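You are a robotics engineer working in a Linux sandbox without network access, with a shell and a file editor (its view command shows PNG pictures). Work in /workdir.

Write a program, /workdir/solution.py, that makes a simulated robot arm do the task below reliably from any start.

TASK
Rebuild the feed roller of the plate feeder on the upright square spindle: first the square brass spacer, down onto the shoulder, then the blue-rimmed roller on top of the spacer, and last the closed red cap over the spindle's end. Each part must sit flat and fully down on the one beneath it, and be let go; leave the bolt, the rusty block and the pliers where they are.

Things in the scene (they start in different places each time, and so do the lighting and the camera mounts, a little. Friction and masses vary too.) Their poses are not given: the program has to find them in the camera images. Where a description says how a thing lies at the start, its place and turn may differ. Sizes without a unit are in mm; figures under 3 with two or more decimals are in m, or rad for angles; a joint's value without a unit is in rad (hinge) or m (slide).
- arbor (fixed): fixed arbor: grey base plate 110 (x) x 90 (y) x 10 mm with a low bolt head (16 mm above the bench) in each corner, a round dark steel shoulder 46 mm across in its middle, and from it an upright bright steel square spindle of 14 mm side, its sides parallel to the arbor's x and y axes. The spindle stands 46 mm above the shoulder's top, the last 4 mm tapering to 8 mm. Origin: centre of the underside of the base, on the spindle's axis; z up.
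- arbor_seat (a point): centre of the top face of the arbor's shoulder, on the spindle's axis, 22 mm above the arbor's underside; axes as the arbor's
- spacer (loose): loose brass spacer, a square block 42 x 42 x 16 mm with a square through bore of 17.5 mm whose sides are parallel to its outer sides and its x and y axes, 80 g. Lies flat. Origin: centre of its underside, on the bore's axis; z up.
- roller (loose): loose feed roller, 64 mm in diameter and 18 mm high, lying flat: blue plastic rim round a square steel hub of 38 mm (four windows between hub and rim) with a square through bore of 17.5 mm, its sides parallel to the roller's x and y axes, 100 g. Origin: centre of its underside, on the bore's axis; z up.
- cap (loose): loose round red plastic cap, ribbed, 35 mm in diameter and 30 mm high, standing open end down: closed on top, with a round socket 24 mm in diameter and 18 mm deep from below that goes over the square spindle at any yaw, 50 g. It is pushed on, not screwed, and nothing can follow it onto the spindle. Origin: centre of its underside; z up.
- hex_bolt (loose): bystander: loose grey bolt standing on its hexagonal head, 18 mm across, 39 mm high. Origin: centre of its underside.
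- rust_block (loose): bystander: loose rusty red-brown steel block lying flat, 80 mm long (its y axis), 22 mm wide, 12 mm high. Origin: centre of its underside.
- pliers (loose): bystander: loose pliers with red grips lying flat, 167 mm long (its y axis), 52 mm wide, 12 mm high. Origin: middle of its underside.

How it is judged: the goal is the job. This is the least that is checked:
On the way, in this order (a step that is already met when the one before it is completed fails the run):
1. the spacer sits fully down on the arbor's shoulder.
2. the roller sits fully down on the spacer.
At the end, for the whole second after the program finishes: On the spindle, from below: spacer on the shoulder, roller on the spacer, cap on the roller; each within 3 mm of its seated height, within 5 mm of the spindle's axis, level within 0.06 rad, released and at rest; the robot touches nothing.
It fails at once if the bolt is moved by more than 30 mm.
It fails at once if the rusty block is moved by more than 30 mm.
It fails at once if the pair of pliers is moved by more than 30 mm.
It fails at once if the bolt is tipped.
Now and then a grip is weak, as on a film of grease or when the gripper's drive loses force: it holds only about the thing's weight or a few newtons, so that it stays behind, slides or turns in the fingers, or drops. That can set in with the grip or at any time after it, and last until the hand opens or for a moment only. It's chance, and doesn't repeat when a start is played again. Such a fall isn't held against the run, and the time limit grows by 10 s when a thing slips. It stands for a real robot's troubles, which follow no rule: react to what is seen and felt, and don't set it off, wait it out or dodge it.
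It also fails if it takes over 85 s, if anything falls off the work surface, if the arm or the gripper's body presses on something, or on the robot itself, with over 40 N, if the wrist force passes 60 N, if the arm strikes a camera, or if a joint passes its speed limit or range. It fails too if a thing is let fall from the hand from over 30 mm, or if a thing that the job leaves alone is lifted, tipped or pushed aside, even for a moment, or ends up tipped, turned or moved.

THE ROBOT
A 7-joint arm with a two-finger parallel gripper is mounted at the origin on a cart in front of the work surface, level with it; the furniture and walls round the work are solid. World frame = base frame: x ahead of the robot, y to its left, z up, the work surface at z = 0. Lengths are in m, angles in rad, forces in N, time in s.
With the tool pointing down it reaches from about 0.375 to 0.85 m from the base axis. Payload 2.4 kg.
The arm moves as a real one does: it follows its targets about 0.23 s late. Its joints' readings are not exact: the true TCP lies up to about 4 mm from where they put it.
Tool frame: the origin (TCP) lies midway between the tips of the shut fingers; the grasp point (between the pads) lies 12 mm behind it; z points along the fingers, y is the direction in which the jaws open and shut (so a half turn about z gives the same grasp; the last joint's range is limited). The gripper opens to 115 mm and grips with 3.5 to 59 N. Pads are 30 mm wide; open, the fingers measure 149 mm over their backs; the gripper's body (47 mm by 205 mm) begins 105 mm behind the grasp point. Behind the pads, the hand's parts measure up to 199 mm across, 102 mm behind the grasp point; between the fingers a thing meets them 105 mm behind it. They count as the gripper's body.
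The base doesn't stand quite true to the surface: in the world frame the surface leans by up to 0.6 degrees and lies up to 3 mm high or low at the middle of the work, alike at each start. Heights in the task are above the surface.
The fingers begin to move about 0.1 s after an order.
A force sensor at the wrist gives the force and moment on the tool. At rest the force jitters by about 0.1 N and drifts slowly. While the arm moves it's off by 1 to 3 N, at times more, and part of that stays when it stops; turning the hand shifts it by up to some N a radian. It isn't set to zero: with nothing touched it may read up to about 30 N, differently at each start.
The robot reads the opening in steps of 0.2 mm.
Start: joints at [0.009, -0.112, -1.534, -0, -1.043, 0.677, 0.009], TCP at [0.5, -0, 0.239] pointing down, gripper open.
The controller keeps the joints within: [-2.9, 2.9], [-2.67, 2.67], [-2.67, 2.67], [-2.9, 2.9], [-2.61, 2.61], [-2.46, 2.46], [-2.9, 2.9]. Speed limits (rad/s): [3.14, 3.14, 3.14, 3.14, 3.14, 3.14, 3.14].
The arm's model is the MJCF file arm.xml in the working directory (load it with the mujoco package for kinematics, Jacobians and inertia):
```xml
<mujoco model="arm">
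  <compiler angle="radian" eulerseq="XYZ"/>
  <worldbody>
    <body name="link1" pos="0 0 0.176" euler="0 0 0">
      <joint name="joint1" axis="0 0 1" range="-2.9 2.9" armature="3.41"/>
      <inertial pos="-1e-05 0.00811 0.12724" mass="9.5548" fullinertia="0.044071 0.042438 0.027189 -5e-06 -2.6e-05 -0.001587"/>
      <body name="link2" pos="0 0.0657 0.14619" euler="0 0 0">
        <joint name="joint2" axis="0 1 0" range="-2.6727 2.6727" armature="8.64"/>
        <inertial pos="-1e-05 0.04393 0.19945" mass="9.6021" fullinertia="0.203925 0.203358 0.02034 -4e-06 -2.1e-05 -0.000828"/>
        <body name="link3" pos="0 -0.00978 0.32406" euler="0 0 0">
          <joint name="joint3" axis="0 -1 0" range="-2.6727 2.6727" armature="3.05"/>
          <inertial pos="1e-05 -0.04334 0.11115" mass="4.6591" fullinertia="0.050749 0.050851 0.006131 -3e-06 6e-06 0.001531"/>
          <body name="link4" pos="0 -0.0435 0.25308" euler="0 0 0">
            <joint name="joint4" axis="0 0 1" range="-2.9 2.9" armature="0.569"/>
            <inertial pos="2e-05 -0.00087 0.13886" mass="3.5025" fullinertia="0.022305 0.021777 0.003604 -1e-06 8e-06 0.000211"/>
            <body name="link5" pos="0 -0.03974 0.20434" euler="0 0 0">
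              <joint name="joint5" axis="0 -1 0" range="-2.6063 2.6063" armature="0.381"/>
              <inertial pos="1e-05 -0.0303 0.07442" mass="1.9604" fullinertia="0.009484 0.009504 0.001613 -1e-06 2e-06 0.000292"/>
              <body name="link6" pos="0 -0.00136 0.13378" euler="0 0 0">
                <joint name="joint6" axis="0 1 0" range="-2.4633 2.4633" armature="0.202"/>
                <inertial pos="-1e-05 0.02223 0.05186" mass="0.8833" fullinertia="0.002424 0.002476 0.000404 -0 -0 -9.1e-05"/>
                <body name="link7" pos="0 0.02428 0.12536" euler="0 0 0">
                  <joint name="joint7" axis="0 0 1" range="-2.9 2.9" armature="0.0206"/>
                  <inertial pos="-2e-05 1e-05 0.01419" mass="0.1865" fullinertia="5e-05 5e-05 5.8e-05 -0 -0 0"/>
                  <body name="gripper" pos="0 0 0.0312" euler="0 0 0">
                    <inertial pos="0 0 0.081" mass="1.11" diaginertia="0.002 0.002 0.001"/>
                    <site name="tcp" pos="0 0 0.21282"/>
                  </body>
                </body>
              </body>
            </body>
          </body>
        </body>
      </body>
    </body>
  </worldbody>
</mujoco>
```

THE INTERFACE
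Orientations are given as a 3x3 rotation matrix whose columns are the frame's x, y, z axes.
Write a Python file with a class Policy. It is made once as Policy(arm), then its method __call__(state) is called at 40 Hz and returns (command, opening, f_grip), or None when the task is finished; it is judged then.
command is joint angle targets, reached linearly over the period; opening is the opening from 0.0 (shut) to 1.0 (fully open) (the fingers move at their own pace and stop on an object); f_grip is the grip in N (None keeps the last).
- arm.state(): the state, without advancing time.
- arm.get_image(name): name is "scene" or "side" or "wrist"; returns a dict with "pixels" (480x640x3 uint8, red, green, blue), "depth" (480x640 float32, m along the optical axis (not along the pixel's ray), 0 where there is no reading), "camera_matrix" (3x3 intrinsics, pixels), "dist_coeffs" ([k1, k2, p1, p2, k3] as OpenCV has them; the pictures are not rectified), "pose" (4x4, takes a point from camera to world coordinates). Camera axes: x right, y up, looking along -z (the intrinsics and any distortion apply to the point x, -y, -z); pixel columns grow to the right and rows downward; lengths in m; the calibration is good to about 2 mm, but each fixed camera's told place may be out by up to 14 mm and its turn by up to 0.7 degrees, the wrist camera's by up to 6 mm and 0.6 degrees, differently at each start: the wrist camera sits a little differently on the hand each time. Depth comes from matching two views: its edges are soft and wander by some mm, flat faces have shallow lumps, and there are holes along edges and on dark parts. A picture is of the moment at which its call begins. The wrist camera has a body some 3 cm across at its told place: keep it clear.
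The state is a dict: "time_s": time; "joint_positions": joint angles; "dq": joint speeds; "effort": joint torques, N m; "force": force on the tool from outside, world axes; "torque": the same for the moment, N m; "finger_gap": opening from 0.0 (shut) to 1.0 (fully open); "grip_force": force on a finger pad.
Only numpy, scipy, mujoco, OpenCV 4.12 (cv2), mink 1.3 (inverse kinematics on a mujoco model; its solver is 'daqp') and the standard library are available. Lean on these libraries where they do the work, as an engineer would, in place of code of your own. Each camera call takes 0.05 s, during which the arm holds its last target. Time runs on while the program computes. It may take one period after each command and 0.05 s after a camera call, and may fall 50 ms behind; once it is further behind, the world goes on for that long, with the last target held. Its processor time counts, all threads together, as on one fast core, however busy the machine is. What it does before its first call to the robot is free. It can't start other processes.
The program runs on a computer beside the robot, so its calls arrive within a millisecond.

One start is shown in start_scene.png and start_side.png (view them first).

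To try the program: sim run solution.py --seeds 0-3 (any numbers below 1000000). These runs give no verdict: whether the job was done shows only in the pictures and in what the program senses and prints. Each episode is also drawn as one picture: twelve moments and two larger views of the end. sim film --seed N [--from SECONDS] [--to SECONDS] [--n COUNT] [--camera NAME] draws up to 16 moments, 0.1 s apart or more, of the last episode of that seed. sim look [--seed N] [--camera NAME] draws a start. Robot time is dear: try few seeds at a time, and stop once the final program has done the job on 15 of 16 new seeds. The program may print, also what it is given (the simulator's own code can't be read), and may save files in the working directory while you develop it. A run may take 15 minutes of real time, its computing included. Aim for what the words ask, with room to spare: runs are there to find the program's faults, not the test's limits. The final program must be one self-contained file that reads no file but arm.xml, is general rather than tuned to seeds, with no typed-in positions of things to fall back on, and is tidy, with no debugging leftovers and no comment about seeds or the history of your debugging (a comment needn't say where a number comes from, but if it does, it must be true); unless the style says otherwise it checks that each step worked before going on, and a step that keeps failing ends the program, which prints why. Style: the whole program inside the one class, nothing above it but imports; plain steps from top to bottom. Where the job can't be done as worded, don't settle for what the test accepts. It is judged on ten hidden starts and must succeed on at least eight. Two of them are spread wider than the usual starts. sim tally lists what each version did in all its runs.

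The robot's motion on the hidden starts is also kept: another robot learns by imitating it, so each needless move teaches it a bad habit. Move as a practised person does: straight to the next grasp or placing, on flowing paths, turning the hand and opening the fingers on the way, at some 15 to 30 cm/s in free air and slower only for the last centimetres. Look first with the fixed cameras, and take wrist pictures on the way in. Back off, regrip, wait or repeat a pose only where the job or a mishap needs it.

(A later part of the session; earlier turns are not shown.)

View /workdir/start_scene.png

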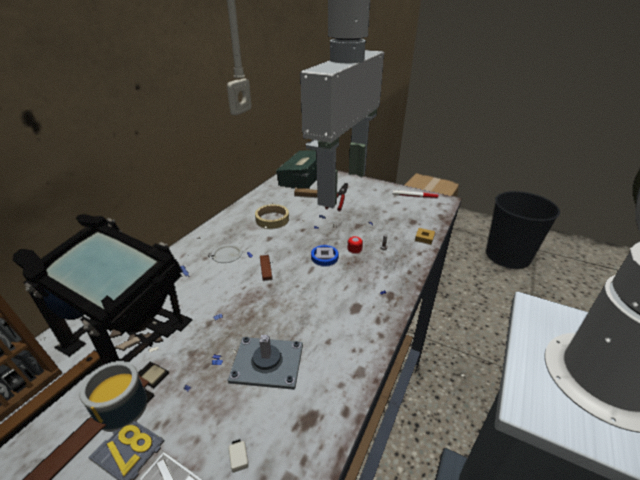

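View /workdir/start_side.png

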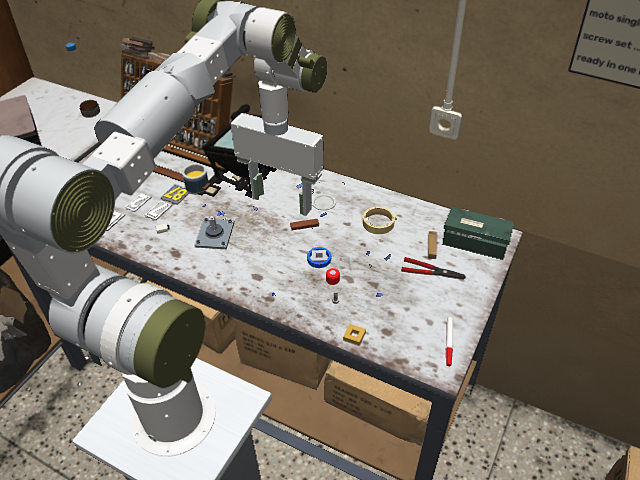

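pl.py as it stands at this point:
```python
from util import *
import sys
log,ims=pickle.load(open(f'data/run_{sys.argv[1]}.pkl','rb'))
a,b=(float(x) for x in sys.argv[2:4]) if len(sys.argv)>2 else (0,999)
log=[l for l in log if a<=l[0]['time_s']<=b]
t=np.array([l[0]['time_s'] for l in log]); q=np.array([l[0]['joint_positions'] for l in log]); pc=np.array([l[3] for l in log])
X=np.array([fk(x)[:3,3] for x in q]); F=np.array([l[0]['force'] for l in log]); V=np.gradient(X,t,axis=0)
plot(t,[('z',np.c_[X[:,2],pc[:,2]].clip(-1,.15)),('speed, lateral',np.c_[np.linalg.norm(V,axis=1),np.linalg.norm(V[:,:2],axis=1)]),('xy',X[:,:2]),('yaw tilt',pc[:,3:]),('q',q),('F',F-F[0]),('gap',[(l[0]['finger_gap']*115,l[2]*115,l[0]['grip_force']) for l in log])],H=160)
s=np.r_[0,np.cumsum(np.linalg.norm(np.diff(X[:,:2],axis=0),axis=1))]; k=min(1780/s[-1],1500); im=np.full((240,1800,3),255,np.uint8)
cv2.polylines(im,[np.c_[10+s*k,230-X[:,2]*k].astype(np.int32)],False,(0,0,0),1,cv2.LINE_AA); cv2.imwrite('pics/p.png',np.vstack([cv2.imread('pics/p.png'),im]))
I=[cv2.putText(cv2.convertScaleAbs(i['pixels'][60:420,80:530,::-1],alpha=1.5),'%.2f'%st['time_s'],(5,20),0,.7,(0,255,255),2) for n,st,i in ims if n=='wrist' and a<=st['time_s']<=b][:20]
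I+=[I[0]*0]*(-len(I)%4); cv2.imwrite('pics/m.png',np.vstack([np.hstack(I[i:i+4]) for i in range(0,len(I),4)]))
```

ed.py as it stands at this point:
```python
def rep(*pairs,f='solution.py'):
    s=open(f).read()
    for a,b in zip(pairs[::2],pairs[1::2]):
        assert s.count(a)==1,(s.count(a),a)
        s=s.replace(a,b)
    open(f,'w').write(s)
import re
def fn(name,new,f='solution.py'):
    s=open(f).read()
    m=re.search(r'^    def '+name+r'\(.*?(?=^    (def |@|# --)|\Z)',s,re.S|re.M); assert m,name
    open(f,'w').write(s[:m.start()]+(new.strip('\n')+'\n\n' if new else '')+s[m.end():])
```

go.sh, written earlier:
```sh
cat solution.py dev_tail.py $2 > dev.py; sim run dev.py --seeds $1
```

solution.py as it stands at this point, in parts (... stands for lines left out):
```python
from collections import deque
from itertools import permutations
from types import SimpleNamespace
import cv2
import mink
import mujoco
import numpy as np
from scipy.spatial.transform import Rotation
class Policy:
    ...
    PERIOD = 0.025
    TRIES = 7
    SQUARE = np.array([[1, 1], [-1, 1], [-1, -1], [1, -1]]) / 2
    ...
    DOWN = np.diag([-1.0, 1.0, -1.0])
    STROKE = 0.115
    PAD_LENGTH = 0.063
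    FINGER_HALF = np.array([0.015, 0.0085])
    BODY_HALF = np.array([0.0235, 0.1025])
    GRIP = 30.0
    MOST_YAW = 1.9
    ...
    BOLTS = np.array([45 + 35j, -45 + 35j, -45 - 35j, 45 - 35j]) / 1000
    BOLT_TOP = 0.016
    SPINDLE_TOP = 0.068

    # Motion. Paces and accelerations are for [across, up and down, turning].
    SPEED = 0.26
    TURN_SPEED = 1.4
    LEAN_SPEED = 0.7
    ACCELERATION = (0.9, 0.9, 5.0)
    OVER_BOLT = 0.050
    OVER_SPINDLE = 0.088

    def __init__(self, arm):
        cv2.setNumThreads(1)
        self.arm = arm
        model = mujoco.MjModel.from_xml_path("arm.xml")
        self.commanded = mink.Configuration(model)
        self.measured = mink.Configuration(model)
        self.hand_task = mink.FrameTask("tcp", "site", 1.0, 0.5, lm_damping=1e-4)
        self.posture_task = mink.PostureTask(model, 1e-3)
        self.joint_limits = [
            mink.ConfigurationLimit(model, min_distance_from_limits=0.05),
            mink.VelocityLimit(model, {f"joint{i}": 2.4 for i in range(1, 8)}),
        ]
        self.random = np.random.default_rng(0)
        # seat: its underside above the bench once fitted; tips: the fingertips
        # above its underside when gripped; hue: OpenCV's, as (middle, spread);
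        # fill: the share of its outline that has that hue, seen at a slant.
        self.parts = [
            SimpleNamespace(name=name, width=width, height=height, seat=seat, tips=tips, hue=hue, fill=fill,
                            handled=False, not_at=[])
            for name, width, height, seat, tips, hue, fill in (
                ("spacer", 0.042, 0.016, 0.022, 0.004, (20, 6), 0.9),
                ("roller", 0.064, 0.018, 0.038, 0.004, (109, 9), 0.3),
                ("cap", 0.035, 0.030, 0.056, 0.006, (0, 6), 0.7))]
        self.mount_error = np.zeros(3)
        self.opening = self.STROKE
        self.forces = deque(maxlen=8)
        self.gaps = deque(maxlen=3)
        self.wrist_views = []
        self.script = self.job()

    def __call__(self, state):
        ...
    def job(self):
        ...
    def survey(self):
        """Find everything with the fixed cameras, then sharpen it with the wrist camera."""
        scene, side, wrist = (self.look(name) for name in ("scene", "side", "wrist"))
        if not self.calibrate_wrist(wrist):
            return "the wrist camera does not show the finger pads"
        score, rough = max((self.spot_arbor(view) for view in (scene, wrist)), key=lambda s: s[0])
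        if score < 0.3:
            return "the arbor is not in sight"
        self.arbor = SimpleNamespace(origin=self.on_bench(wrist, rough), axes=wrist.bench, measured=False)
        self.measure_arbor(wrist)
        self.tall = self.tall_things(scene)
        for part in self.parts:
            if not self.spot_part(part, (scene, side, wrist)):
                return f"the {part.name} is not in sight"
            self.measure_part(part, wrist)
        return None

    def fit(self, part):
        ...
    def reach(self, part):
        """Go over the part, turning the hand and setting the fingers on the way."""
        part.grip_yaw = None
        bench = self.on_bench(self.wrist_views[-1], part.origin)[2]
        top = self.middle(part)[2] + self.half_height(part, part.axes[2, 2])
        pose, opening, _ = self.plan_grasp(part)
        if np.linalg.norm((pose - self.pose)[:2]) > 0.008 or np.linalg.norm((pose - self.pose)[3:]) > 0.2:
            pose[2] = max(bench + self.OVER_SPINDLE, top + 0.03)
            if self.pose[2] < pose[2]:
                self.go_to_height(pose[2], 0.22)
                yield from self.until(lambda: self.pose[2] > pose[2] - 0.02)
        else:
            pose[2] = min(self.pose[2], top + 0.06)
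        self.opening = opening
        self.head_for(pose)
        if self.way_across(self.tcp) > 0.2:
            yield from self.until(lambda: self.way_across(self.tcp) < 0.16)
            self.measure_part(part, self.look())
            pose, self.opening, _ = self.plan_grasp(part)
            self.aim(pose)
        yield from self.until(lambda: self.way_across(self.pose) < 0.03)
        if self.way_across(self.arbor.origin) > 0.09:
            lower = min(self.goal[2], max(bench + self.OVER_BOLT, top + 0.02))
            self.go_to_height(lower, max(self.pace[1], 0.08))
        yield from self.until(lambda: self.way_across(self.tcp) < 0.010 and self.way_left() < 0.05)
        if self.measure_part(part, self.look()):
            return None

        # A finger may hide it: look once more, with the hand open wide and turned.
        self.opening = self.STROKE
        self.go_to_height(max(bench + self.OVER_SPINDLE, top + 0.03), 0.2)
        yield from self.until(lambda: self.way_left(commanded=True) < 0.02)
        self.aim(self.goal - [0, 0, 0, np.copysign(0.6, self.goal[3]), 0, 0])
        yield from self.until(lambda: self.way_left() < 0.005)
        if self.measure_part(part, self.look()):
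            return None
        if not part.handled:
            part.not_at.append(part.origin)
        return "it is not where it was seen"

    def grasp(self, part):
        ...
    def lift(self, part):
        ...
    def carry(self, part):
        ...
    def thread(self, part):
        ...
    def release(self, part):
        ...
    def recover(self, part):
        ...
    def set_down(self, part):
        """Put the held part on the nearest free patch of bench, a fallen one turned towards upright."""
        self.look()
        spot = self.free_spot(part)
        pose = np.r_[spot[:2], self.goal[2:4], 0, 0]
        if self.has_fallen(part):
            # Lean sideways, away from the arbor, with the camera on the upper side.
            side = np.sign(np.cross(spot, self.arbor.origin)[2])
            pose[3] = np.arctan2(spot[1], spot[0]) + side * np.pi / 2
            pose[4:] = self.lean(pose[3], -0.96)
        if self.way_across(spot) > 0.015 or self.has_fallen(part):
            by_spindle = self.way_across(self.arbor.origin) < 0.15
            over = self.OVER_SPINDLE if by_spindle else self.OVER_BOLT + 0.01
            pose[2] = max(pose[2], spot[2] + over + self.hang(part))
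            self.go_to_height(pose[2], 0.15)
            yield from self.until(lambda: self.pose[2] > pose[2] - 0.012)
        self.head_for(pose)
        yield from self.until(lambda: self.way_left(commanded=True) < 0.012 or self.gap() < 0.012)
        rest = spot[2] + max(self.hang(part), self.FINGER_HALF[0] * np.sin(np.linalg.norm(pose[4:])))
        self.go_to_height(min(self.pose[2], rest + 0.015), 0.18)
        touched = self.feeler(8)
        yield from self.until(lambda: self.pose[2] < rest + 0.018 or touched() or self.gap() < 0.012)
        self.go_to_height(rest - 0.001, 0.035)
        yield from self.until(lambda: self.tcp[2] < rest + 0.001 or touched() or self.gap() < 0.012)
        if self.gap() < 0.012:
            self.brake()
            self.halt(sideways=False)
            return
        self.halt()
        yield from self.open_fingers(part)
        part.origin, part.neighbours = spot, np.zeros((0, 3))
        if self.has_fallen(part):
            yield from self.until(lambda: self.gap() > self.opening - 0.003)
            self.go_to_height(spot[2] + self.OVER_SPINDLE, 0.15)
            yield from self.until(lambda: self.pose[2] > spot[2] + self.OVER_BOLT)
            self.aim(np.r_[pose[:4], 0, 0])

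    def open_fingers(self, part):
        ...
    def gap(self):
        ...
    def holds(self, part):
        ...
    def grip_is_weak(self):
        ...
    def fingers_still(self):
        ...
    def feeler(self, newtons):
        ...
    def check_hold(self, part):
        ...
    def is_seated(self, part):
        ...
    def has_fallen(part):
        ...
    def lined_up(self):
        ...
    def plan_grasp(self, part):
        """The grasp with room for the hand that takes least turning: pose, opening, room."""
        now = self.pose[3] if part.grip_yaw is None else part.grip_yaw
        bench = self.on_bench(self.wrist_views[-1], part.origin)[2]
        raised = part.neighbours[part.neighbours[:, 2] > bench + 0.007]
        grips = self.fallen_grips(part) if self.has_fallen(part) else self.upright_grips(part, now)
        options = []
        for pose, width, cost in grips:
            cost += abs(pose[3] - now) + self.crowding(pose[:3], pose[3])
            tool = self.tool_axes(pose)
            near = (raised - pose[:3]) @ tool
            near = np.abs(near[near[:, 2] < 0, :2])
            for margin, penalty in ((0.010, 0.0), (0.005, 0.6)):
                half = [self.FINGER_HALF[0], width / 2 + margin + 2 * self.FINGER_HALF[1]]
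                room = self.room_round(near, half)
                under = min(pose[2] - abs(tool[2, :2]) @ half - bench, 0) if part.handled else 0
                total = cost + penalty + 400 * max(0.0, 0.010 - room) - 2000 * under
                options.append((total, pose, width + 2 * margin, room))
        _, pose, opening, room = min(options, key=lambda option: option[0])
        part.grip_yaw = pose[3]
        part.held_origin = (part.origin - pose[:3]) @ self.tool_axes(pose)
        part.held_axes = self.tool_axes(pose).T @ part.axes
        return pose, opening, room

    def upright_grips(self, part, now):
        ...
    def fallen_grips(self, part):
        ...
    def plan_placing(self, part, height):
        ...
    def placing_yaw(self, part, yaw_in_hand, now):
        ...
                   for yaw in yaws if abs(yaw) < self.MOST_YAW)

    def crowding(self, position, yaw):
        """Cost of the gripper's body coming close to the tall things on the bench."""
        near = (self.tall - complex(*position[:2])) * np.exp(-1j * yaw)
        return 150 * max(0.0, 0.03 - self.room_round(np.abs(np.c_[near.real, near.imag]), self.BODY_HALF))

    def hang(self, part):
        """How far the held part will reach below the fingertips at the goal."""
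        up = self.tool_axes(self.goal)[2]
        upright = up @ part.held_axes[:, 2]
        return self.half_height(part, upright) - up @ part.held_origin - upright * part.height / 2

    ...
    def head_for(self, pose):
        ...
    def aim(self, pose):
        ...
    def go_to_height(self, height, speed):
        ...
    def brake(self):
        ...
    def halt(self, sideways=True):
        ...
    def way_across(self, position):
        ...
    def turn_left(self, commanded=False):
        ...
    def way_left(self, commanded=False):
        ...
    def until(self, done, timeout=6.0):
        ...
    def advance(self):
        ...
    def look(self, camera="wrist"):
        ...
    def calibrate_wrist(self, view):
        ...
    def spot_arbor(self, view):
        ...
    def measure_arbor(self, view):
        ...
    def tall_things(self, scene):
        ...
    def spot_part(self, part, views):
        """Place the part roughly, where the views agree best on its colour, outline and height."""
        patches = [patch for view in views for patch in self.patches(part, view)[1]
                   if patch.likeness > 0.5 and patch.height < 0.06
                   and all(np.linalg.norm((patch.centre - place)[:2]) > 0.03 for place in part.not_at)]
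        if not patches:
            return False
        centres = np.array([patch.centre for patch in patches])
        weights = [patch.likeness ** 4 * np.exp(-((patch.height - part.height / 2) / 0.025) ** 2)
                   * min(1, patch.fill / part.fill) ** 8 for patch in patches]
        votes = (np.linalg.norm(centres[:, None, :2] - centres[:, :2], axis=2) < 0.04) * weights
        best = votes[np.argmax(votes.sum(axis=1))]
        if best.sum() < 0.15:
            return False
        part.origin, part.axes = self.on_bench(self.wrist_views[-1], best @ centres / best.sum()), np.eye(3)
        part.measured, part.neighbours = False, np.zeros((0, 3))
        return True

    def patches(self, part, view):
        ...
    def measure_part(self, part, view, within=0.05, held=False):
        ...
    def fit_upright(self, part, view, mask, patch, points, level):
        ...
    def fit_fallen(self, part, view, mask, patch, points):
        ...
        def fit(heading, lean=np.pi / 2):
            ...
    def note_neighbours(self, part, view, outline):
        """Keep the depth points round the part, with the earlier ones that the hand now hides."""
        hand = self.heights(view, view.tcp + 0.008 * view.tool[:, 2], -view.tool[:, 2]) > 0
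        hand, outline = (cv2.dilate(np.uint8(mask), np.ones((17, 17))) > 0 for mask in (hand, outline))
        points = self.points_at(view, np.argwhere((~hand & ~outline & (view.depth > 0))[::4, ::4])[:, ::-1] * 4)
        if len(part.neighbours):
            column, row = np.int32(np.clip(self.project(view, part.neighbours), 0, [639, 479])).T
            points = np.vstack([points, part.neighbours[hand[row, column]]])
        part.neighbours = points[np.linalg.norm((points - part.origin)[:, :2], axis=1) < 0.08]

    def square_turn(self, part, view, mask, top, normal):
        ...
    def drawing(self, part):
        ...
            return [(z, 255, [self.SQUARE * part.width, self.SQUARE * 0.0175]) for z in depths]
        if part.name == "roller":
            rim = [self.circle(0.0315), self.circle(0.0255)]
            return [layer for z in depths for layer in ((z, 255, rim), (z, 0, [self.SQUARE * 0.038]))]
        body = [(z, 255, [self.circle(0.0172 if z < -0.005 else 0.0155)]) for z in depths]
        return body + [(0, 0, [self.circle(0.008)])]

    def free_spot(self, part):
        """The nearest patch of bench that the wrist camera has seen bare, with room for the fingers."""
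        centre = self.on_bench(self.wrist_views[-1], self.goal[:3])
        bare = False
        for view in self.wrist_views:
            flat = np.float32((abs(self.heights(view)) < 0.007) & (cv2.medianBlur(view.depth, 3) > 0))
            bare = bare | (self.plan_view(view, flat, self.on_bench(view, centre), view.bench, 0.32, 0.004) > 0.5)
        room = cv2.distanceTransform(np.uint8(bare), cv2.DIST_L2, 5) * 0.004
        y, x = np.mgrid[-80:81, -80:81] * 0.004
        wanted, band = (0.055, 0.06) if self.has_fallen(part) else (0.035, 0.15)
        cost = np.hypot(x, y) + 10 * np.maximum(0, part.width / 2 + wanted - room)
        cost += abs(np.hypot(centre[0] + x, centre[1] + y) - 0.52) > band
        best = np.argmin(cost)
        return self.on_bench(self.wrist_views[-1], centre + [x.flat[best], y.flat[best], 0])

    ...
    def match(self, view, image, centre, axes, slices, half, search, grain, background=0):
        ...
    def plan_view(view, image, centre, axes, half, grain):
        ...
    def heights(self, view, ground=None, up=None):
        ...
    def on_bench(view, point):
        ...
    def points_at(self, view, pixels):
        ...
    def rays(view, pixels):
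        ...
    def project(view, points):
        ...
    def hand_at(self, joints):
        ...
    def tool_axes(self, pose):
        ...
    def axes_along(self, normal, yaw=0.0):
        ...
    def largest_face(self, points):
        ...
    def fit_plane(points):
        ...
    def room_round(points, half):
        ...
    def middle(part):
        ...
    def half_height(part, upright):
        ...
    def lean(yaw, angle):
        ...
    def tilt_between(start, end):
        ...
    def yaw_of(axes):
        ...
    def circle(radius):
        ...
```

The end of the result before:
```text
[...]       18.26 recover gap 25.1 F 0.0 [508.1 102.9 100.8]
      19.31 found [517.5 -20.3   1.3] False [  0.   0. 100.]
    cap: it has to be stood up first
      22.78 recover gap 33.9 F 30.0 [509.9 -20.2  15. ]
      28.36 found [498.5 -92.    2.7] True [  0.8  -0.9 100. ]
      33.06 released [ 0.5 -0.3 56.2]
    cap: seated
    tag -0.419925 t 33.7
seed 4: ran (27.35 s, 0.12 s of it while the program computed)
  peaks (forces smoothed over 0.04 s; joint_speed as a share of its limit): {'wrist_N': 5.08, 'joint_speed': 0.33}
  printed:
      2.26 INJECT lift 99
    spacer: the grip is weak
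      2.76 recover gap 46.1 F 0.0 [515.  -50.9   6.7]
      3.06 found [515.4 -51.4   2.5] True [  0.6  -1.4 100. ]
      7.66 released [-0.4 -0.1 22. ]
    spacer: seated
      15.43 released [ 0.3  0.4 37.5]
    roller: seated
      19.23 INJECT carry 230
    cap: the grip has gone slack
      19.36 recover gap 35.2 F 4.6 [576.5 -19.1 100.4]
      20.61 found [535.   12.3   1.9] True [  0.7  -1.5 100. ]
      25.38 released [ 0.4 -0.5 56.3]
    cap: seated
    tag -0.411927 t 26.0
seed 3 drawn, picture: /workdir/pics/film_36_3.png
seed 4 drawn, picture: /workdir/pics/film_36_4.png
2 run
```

```bash
cd /workdir; sim film --seed 3 --from 20.5 --to 30 --n 16 --camera scene; python pl.py -0.419925
```

View /workdir/pics/p.png

```text
picture: /workdir/pics/part_1_3.png
```

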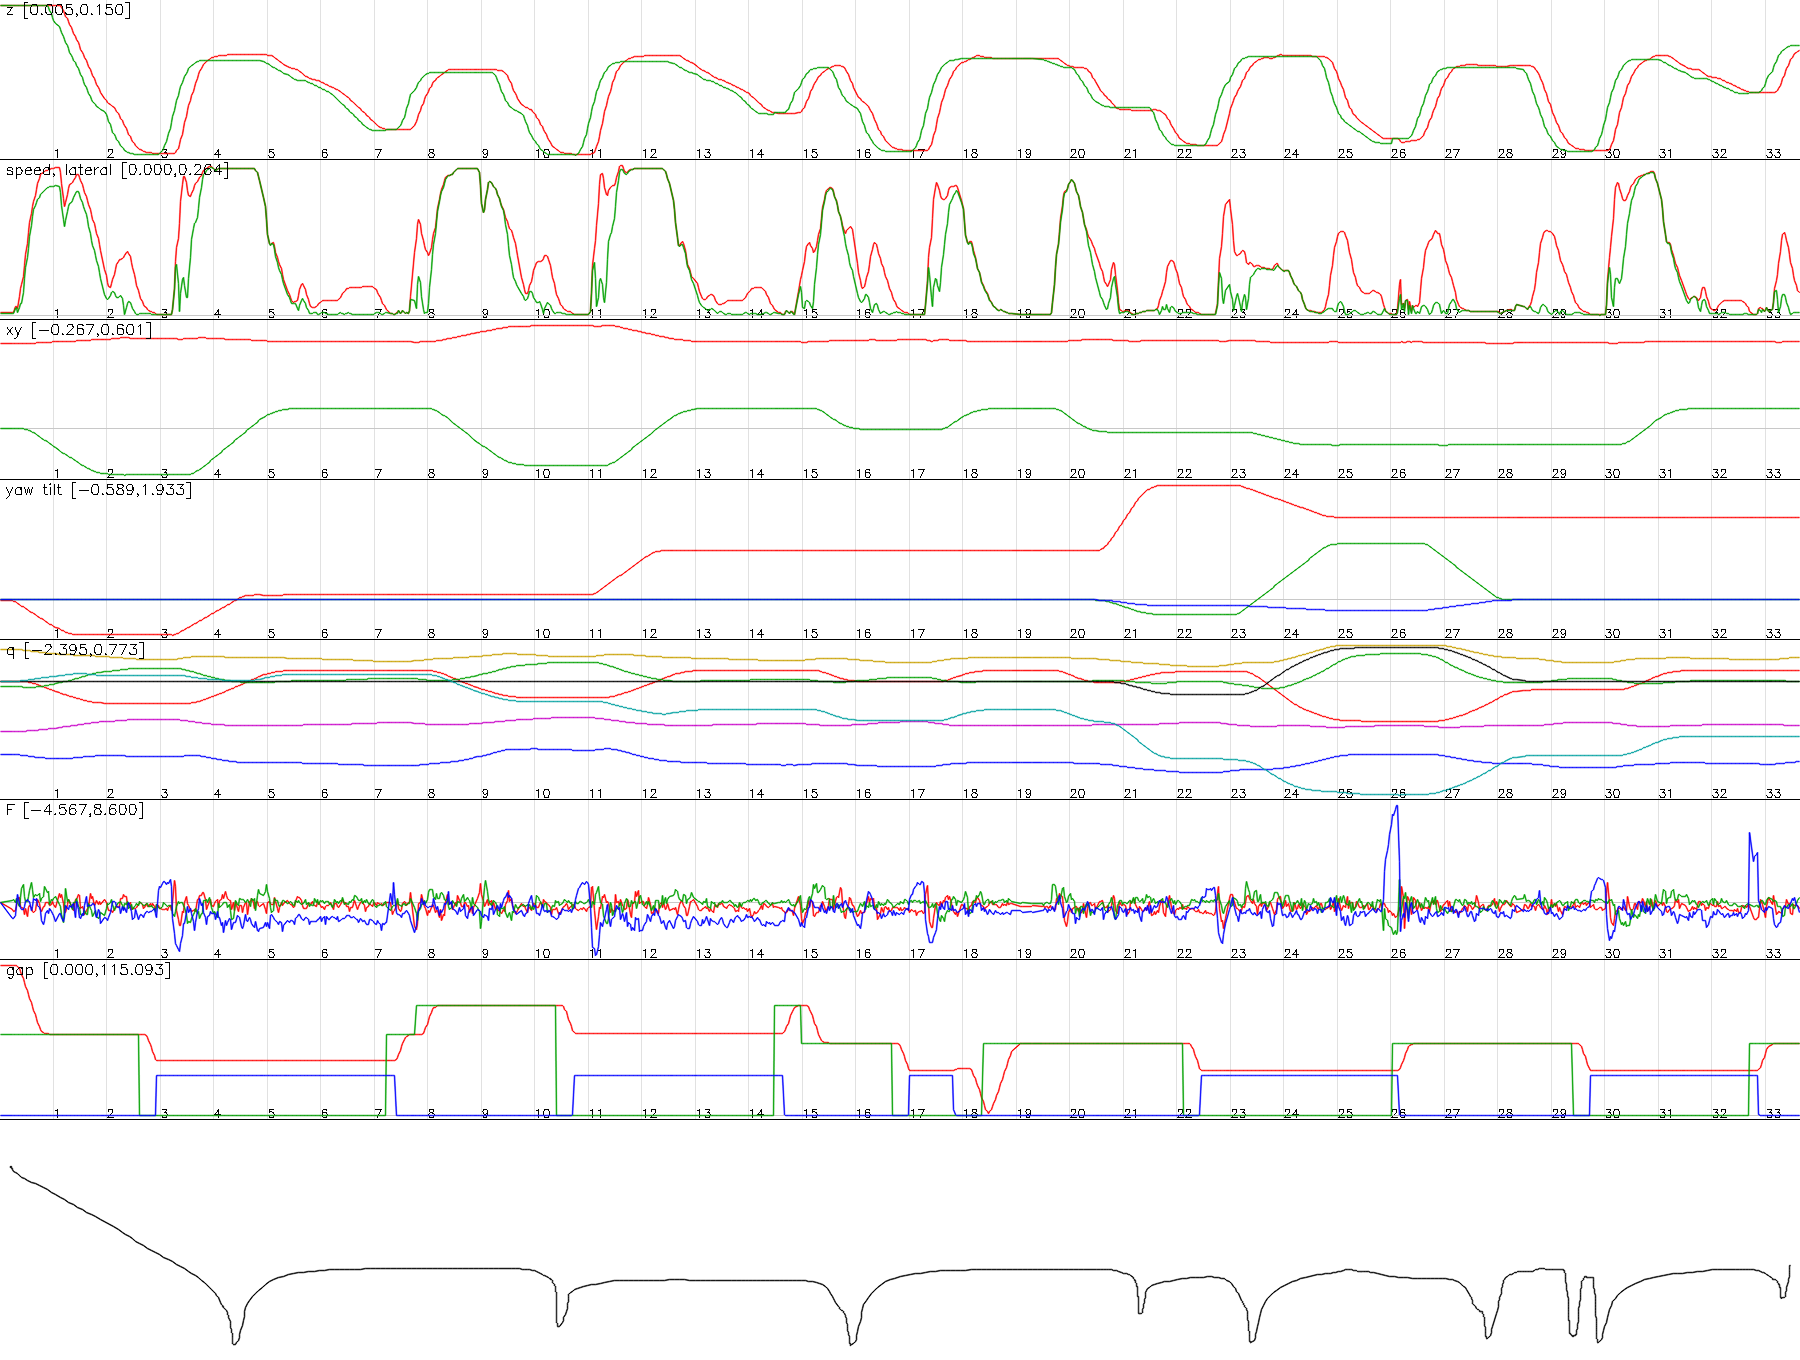

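View /workdir/pics/part_1_3.png

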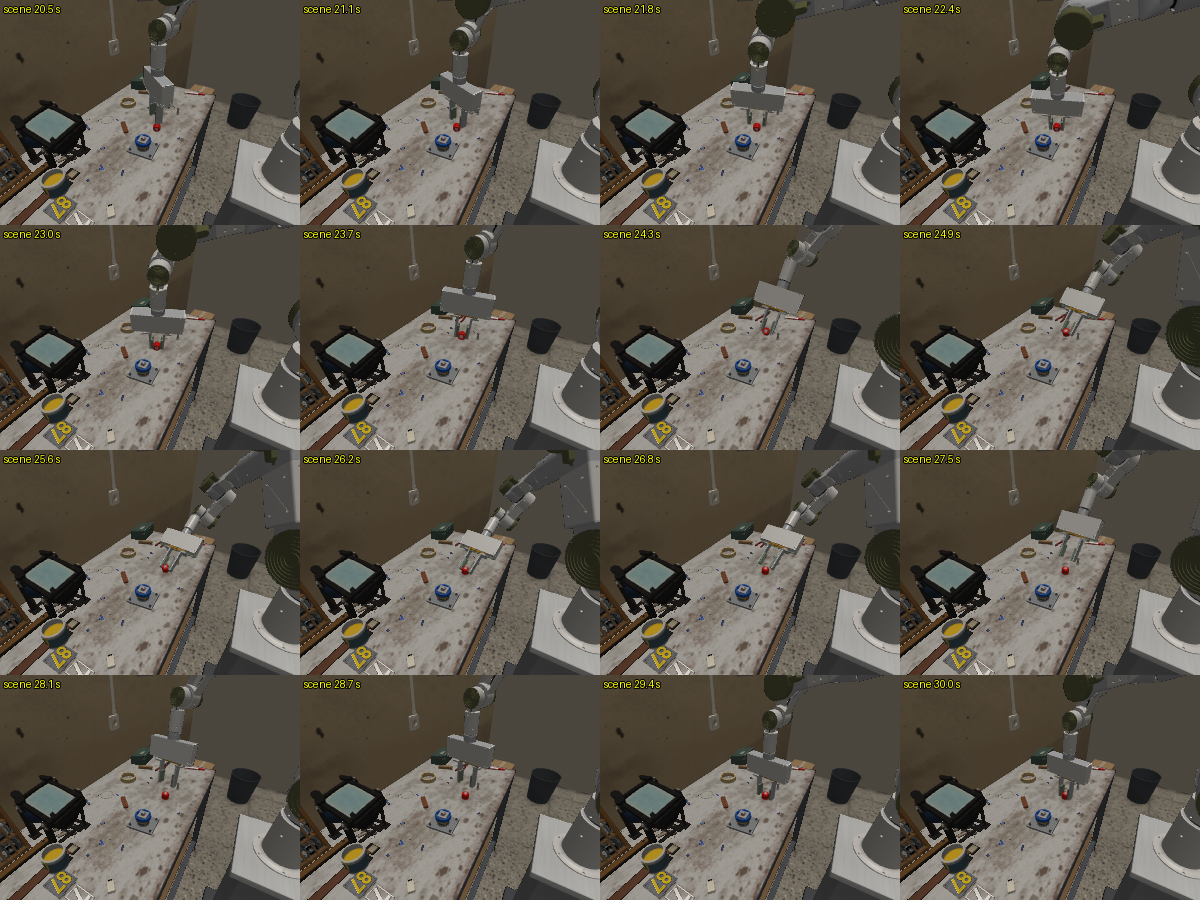

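```bash
cd /workdir; python - <<'E'
from ed import *
rep('''        bench = self.on_bench(self.wrist_views[-1], part.origin)[2]
        top = self.middle(part)[2] + self.half_height(part, part.axes[2, 2])
''','','pose[2] = max(bench + self.OVER_SPINDLE, top + 0.03)','pose[2] = self.over(part, self.OVER_SPINDLE)',
'''            if self.pose[2] < pose[2]:
                self.go_to_height(pose[2], 0.22)
                yield from self.until(lambda: self.pose[2] > pose[2] - 0.02)
''','''            pose[2] = max(pose[2], self.arbor.origin[2] + self.OVER_SPINDLE)
            if self.pose[2] < pose[2]:
                self.go_to_height(pose[2], 0.22)
                yield from self.until(lambda: self.pose[2] > pose[2] - 0.018)
''','''            pose[2] = self.over(part, self.OVER_SPINDLE)
            pose[2] = max(pose[2], self''','''            pose[2] = max(self.over(part, self.OVER_SPINDLE), self''',
'min(self.pose[2], top + 0.06)','min(self.pose[2], self.over(part, self.OVER_SPINDLE))',
'''            lower = min(self.goal[2], max(bench + self.OVER_BOLT, top + 0.02))
            self.go_to_height(lower, max''','''            self.go_to_height(min(self.goal[2], self.over(part, self.OVER_BOLT)), max''',
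'max(bench + self.OVER_SPINDLE, top + 0.03), 0.2','self.over(part, self.OVER_SPINDLE), 0.2',
'''        self.opening = self.STROKE
        self.go_to_height(self.over(part, self.OVER_SPINDLE), 0.2)
        yield from self.until(lambda: self.way_left(commanded=True) < 0.02)
''','''        self.go_to_height(self.over(part, self.OVER_SPINDLE), 0.2)
        yield from self.until(lambda: self.way_left(commanded=True) < 0.015)
        self.opening = self.STROKE
''','OVER_BOLT = 0.050','OVER_BOLT = 0.052',
'''    def hang(self''','''    def over(self, part, height):
        """The level so high above the bench at the part, or higher if it takes that to clear the part."""
        return max(part.bench + height, self.middle(part)[2] + self.half_height(part, part.axes[2, 2]) + 0.022)

    def hang(self''','''        bench = self.on_bench(self.wrist_views[-1], part.origin)[2]
        raised = part.neighbours[part.neighbours[:, 2] > bench + 0.007]
''','','(raised - pose[:3])','(part.neighbours - pose[:3])','@ half - bench, 0)','@ half - part.bench, 0)',
'''            tool = self.tool_axes(pose)
            near''','''            tool = self.tool_axes(pose)
            wrist = pose[:3] - 0.5 * tool[:, 2]
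            cost += 100 * max(0.0, 0.22 - np.linalg.norm(wrist - self.scene_camera))
            near''','''        self.tall = self.tall_things(scene)
''','''        self.tall = self.tall_things(scene)
        self.scene_camera = scene.eye
''','''        part.measured, part.neighbours = False, np.zeros((0, 3))
''','''        part.measured, part.bench, part.neighbours = False, part.origin[2], np.zeros((0, 3))
''','"""Keep the depth points round the part, with the earlier ones that the hand now hides."""',
'''"""Keep the raised points round the part, with the earlier ones that the hand now hides."""
        part.bench = self.on_bench(view, part.origin)[2]''','''        if len(part.neighbours):
''','''        points = points[(points - view.ground) @ view.bench[:, 2] > 0.007]
        if len(part.neighbours):
''','''        spot = self.free_spot(part)
''','''        side = np.sign(np.cross(self.arbor.origin, self.scene_camera)[2])
        spot = self.free_spot(part, side)
''','''            # Lean sideways, away from the arbor, with the camera on the upper side.
            side = np.sign(np.cross(spot, self.arbor.origin)[2])
''','''            # Lean sideways, away from the arbor and the scene camera, with the wrist camera on top.
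''','def free_spot(self, part)','def free_spot(self, part, side)','''        best = np.argmin(cost)
''','''        if self.has_fallen(part):
            cost += side * (x * self.arbor.origin[1] - y * self.arbor.origin[0]
                            + np.cross(centre, self.arbor.origin)[2]) < 0
        best = np.argmin(cost)
''','self.way_across(self.arbor.origin) < 0.15','self.way_across(self.arbor.origin) < self.way_across(spot) + 0.07')
E
cat > odd_tail.py <<'E'

Inj=Policy
class Policy(Inj):
    def measure_part(s,p,view,within=.05,held=False):
        r=super().measure_part(p,view,within,held)
        if r and s.plan and p.name in s.plan.get('flip',()) and not p.handled:
            p.origin=p.origin+[0,0,p.height+(.003 if p.name!='cap' else 0)]; p.axes=np.diag([1.,-1,-1])
        return r
    def upright_grips(s,p,now):
        g=super().upright_grips(p,now)
        return [x for x in g if x[1]>.05] if s.plan and 'corner' in s.plan and p.name=='spacer' and p.measured else g
E
cat > inj.json <<'E'
{"-0.393896":{"flip":["spacer","cap"]},
 "-0.403180":{"corner":1,"roller":["carry",75],"cap":["carry",65]},
 "-0.405470":{"spacer":["carry",60],"roller":["carry",40],"cap":["carry",35]}}
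E
sh go.sh 8-10 "inj_tail.py odd_tail.py" | grep -v " rel "
```

```text
seed 8: ran (42.52 s, 0.12 s of it while the program computed)
  peaks (forces smoothed over 0.04 s; joint_speed as a share of its limit): {'wrist_N': 14.64, 'joint_speed': 0.47}
  printed:
    spacer: it has to be stood up first
      3.98 recover gap 46.5 F 26.6 [639.6 -94.9  13. ]
      9.33 found [ 548.4 -112.4    2.3] False [  0.   0. 100.]
    spacer: it has to be stood up first
      11.18 recover gap 41.7 F 29.8 [ 547.5 -102.8   18.4]
      16.68 found [ 545.2 -101.7    2.1] True [ -0.2  -0.8 100. ]
      22.58 released [-1.3  0.  21.8]
    spacer: seated
      31.63 released [-0.4 -0.3 37.4]
    roller: seated
    cap: the grip is weak
      34.76 recover gap 37.3 F 0.0 [507.9   5.5  18.5]
      35.06 found [507.5   1.5   4.4] True [  1.6  -1.2 100. ]
      40.56 released [ 0.1 -0.3 56.2]
    cap: seated
    tag -0.393896 t 41.2
seed 9: stopped at 3.80 s: the program stopped with an error, or used up its computing time (3.8 s, 0.07 s of it while the program computed)
  peaks (forces smoothed over 0.04 s; joint_speed as a share of its limit): {'wrist_N': 1.77, 'joint_speed': 0.4}
  printed:
    Traceback (most recent call last):
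      File "/workdir/dev.py", line 1015, in __call__
        r=super().__call__(st)
      File "/workdir/dev.py", line 991, in __call__
        r=super().__call__(st)
      File "/workdir/dev.py", line 83, in __call__
        return next(self.script, None)
      File "/workdir/dev.py", line 104, in job
        lost = yield from self.recover(part)
               ^^^^^^^^^^^^^^^^^^^^^^^^^^^^^
      File "/workdir/dev.py", line 1007, in recover
        r=yield from super().recover(p)
          ^^^^^^^^^^^^^^^^^^^^^^^^^^^^^
      File "/workdir/dev.py", line 301, in recover
        if (self.measure_part(part, self.look(), within=0.3)
            ~~~~~~~~~~~~~~~~~^^^^^^^^^^^^^^^^^^^^^^^^^^^^^^^
      File "/workdir/dev.py", line 1032, in measure_part
        r=super().measure_part(p,view,within,held)
      File "/workdir/dev.py", line 754, in measure_part
        self.note_neighbours(part, view, inside)
        ~~~~~~~~~~~~~~~~~~~~^^^^^^^^^^^^^^^^^^^^
      File "/workdir/dev.py", line 809, in note_neighbours
        points = self.points_at(view, np.argwhere((~hand & ~outline & (view.depth > 0))[::4, ::4])[:, ::-1] * 4)
      File "/workdir/dev.py", line 900, in points_at
        return view.eye + self.rays(view, pixels) * view.depth[pixels[:, 1], pixels[:, 0], None]
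                          ~~~~~~~~~^^^^^^^^^^^^^^
      File "/workdir/dev.py", line 904, in rays
        flat = cv2.undistortPoints(np.ascontiguousarray(pixels, float)[:, None], view.matrix, view.distortion)
    cv2.error: OpenCV(4.12.0) /io/opencv/modules/calib3d/src/undistort.dispatch.cpp:347: error: (-215:Assertion failed) CV_IS_MAT(_src) && CV_IS_MAT(_dst) && (_src->rows == 1 || _src->cols == 1) && (_dst->rows == 1 || _dst->cols == 1) && _src->cols + _src->rows - 1 == _dst->rows + _dst->cols - 1 && (CV_MAT_TYPE(_src->type) == CV_32FC2 || CV_MAT_TYPE(_src->type) == CV_64FC2) && (CV_MAT_TYPE(_dst->type) == CV_32FC2 || CV_MAT_TYPE(_dst->type) == CV_64FC2) in function 'cvUndistortPointsInternal'
    
    spacer: the grip is weak
      3.65 recover gap 60.5 F 0.0 [ 549.5 -104.9    6. ]
seed 10: stopped at 7.94 s: the program stopped with an error, or used up its computing time (7.94 s, 0.07 s of it while the program computed)
  peaks (forces smoothed over 0.04 s; joint_speed as a share of its limit): {'wrist_N': 3.62, 'joint_speed': 0.43}
  printed:
    Traceback (most recent call last):
      File "/workdir/dev.py", line 1015, in __call__
        r=super().__call__(st)
      File "/workdir/dev.py", line 991, in __call__
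        r=super().__call__(st)
      File "/workdir/dev.py", line 83, in __call__
        return next(self.script, None)
      File "/workdir/dev.py", line 104, in job
        lost = yield from self.recover(part)
               ^^^^^^^^^^^^^^^^^^^^^^^^^^^^^
      File "/workdir/dev.py", line 1007, in recover
        r=yield from super().recover(p)
          ^^^^^^^^^^^^^^^^^^^^^^^^^^^^^
      File "/workdir/dev.py", line 301, in recover
        if (self.measure_part(part, self.look(), within=0.3)
            ~~~~~~~~~~~~~~~~~^^^^^^^^^^^^^^^^^^^^^^^^^^^^^^^
      File "/workdir/dev.py", line 1032, in measure_part
        r=super().measure_part(p,view,within,held)
      File "/workdir/dev.py", line 754, in measure_part
        self.note_neighbours(part, view, inside)
        ~~~~~~~~~~~~~~~~~~~~^^^^^^^^^^^^^^^^^^^^
      File "/workdir/dev.py", line 809, in note_neighbours
        points = self.points_at(view, np.argwhere((~hand & ~outline & (view.depth > 0))[::4, ::4])[:, ::-1] * 4)
      File "/workdir/dev.py", line 900, in points_at
        return view.eye + self.rays(view, pixels) * view.depth[pixels[:, 1], pixels[:, 0], None]
                          ~~~~~~~~~^^^^^^^^^^^^^^
      File "/workdir/dev.py", line 904, in rays
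        flat = cv2.undistortPoints(np.ascontiguousarray(pixels, float)[:, None], view.matrix, view.distortion)
    cv2.error: OpenCV(4.12.0) /io/opencv/modules/calib3d/src/undistort.dispatch.cpp:347: error: (-215:Assertion failed) CV_IS_MAT(_src) && CV_IS_MAT(_dst) && (_src->rows == 1 || _src->cols == 1) && (_dst->rows == 1 || _dst->cols == 1) && _src->cols + _src->rows - 1 == _dst->rows + _dst->cols - 1 && (CV_MAT_TYPE(_src->type) == CV_32FC2 || CV_MAT_TYPE(_src->type) == CV_64FC2) && (CV_MAT_TYPE(_dst->type) == CV_32FC2 || CV_MAT_TYPE(_dst->type) == CV_64FC2) in function 'cvUndistortPointsInternal'
    
      3.74 INJECT carry 60
    spacer: it has turned in the fingers
      4.12 recover gap 43.5 F 0.0 [563.5  67.8  90.9]
      5.22 found [636.    6.6   1.1] True [  0.5  -1.6 100. ]
    spacer: the grip is weak
      7.79 recover gap 44.6 F 0.0 [637.1   6.8   6.8]
seed 8 drawn, picture: /workdir/pics/film_39_8.png
seed 9 drawn, picture: /workdir/pics/film_39_9.png
seed 10 drawn, picture: /workdir/pics/film_39_10.png
3 run
```

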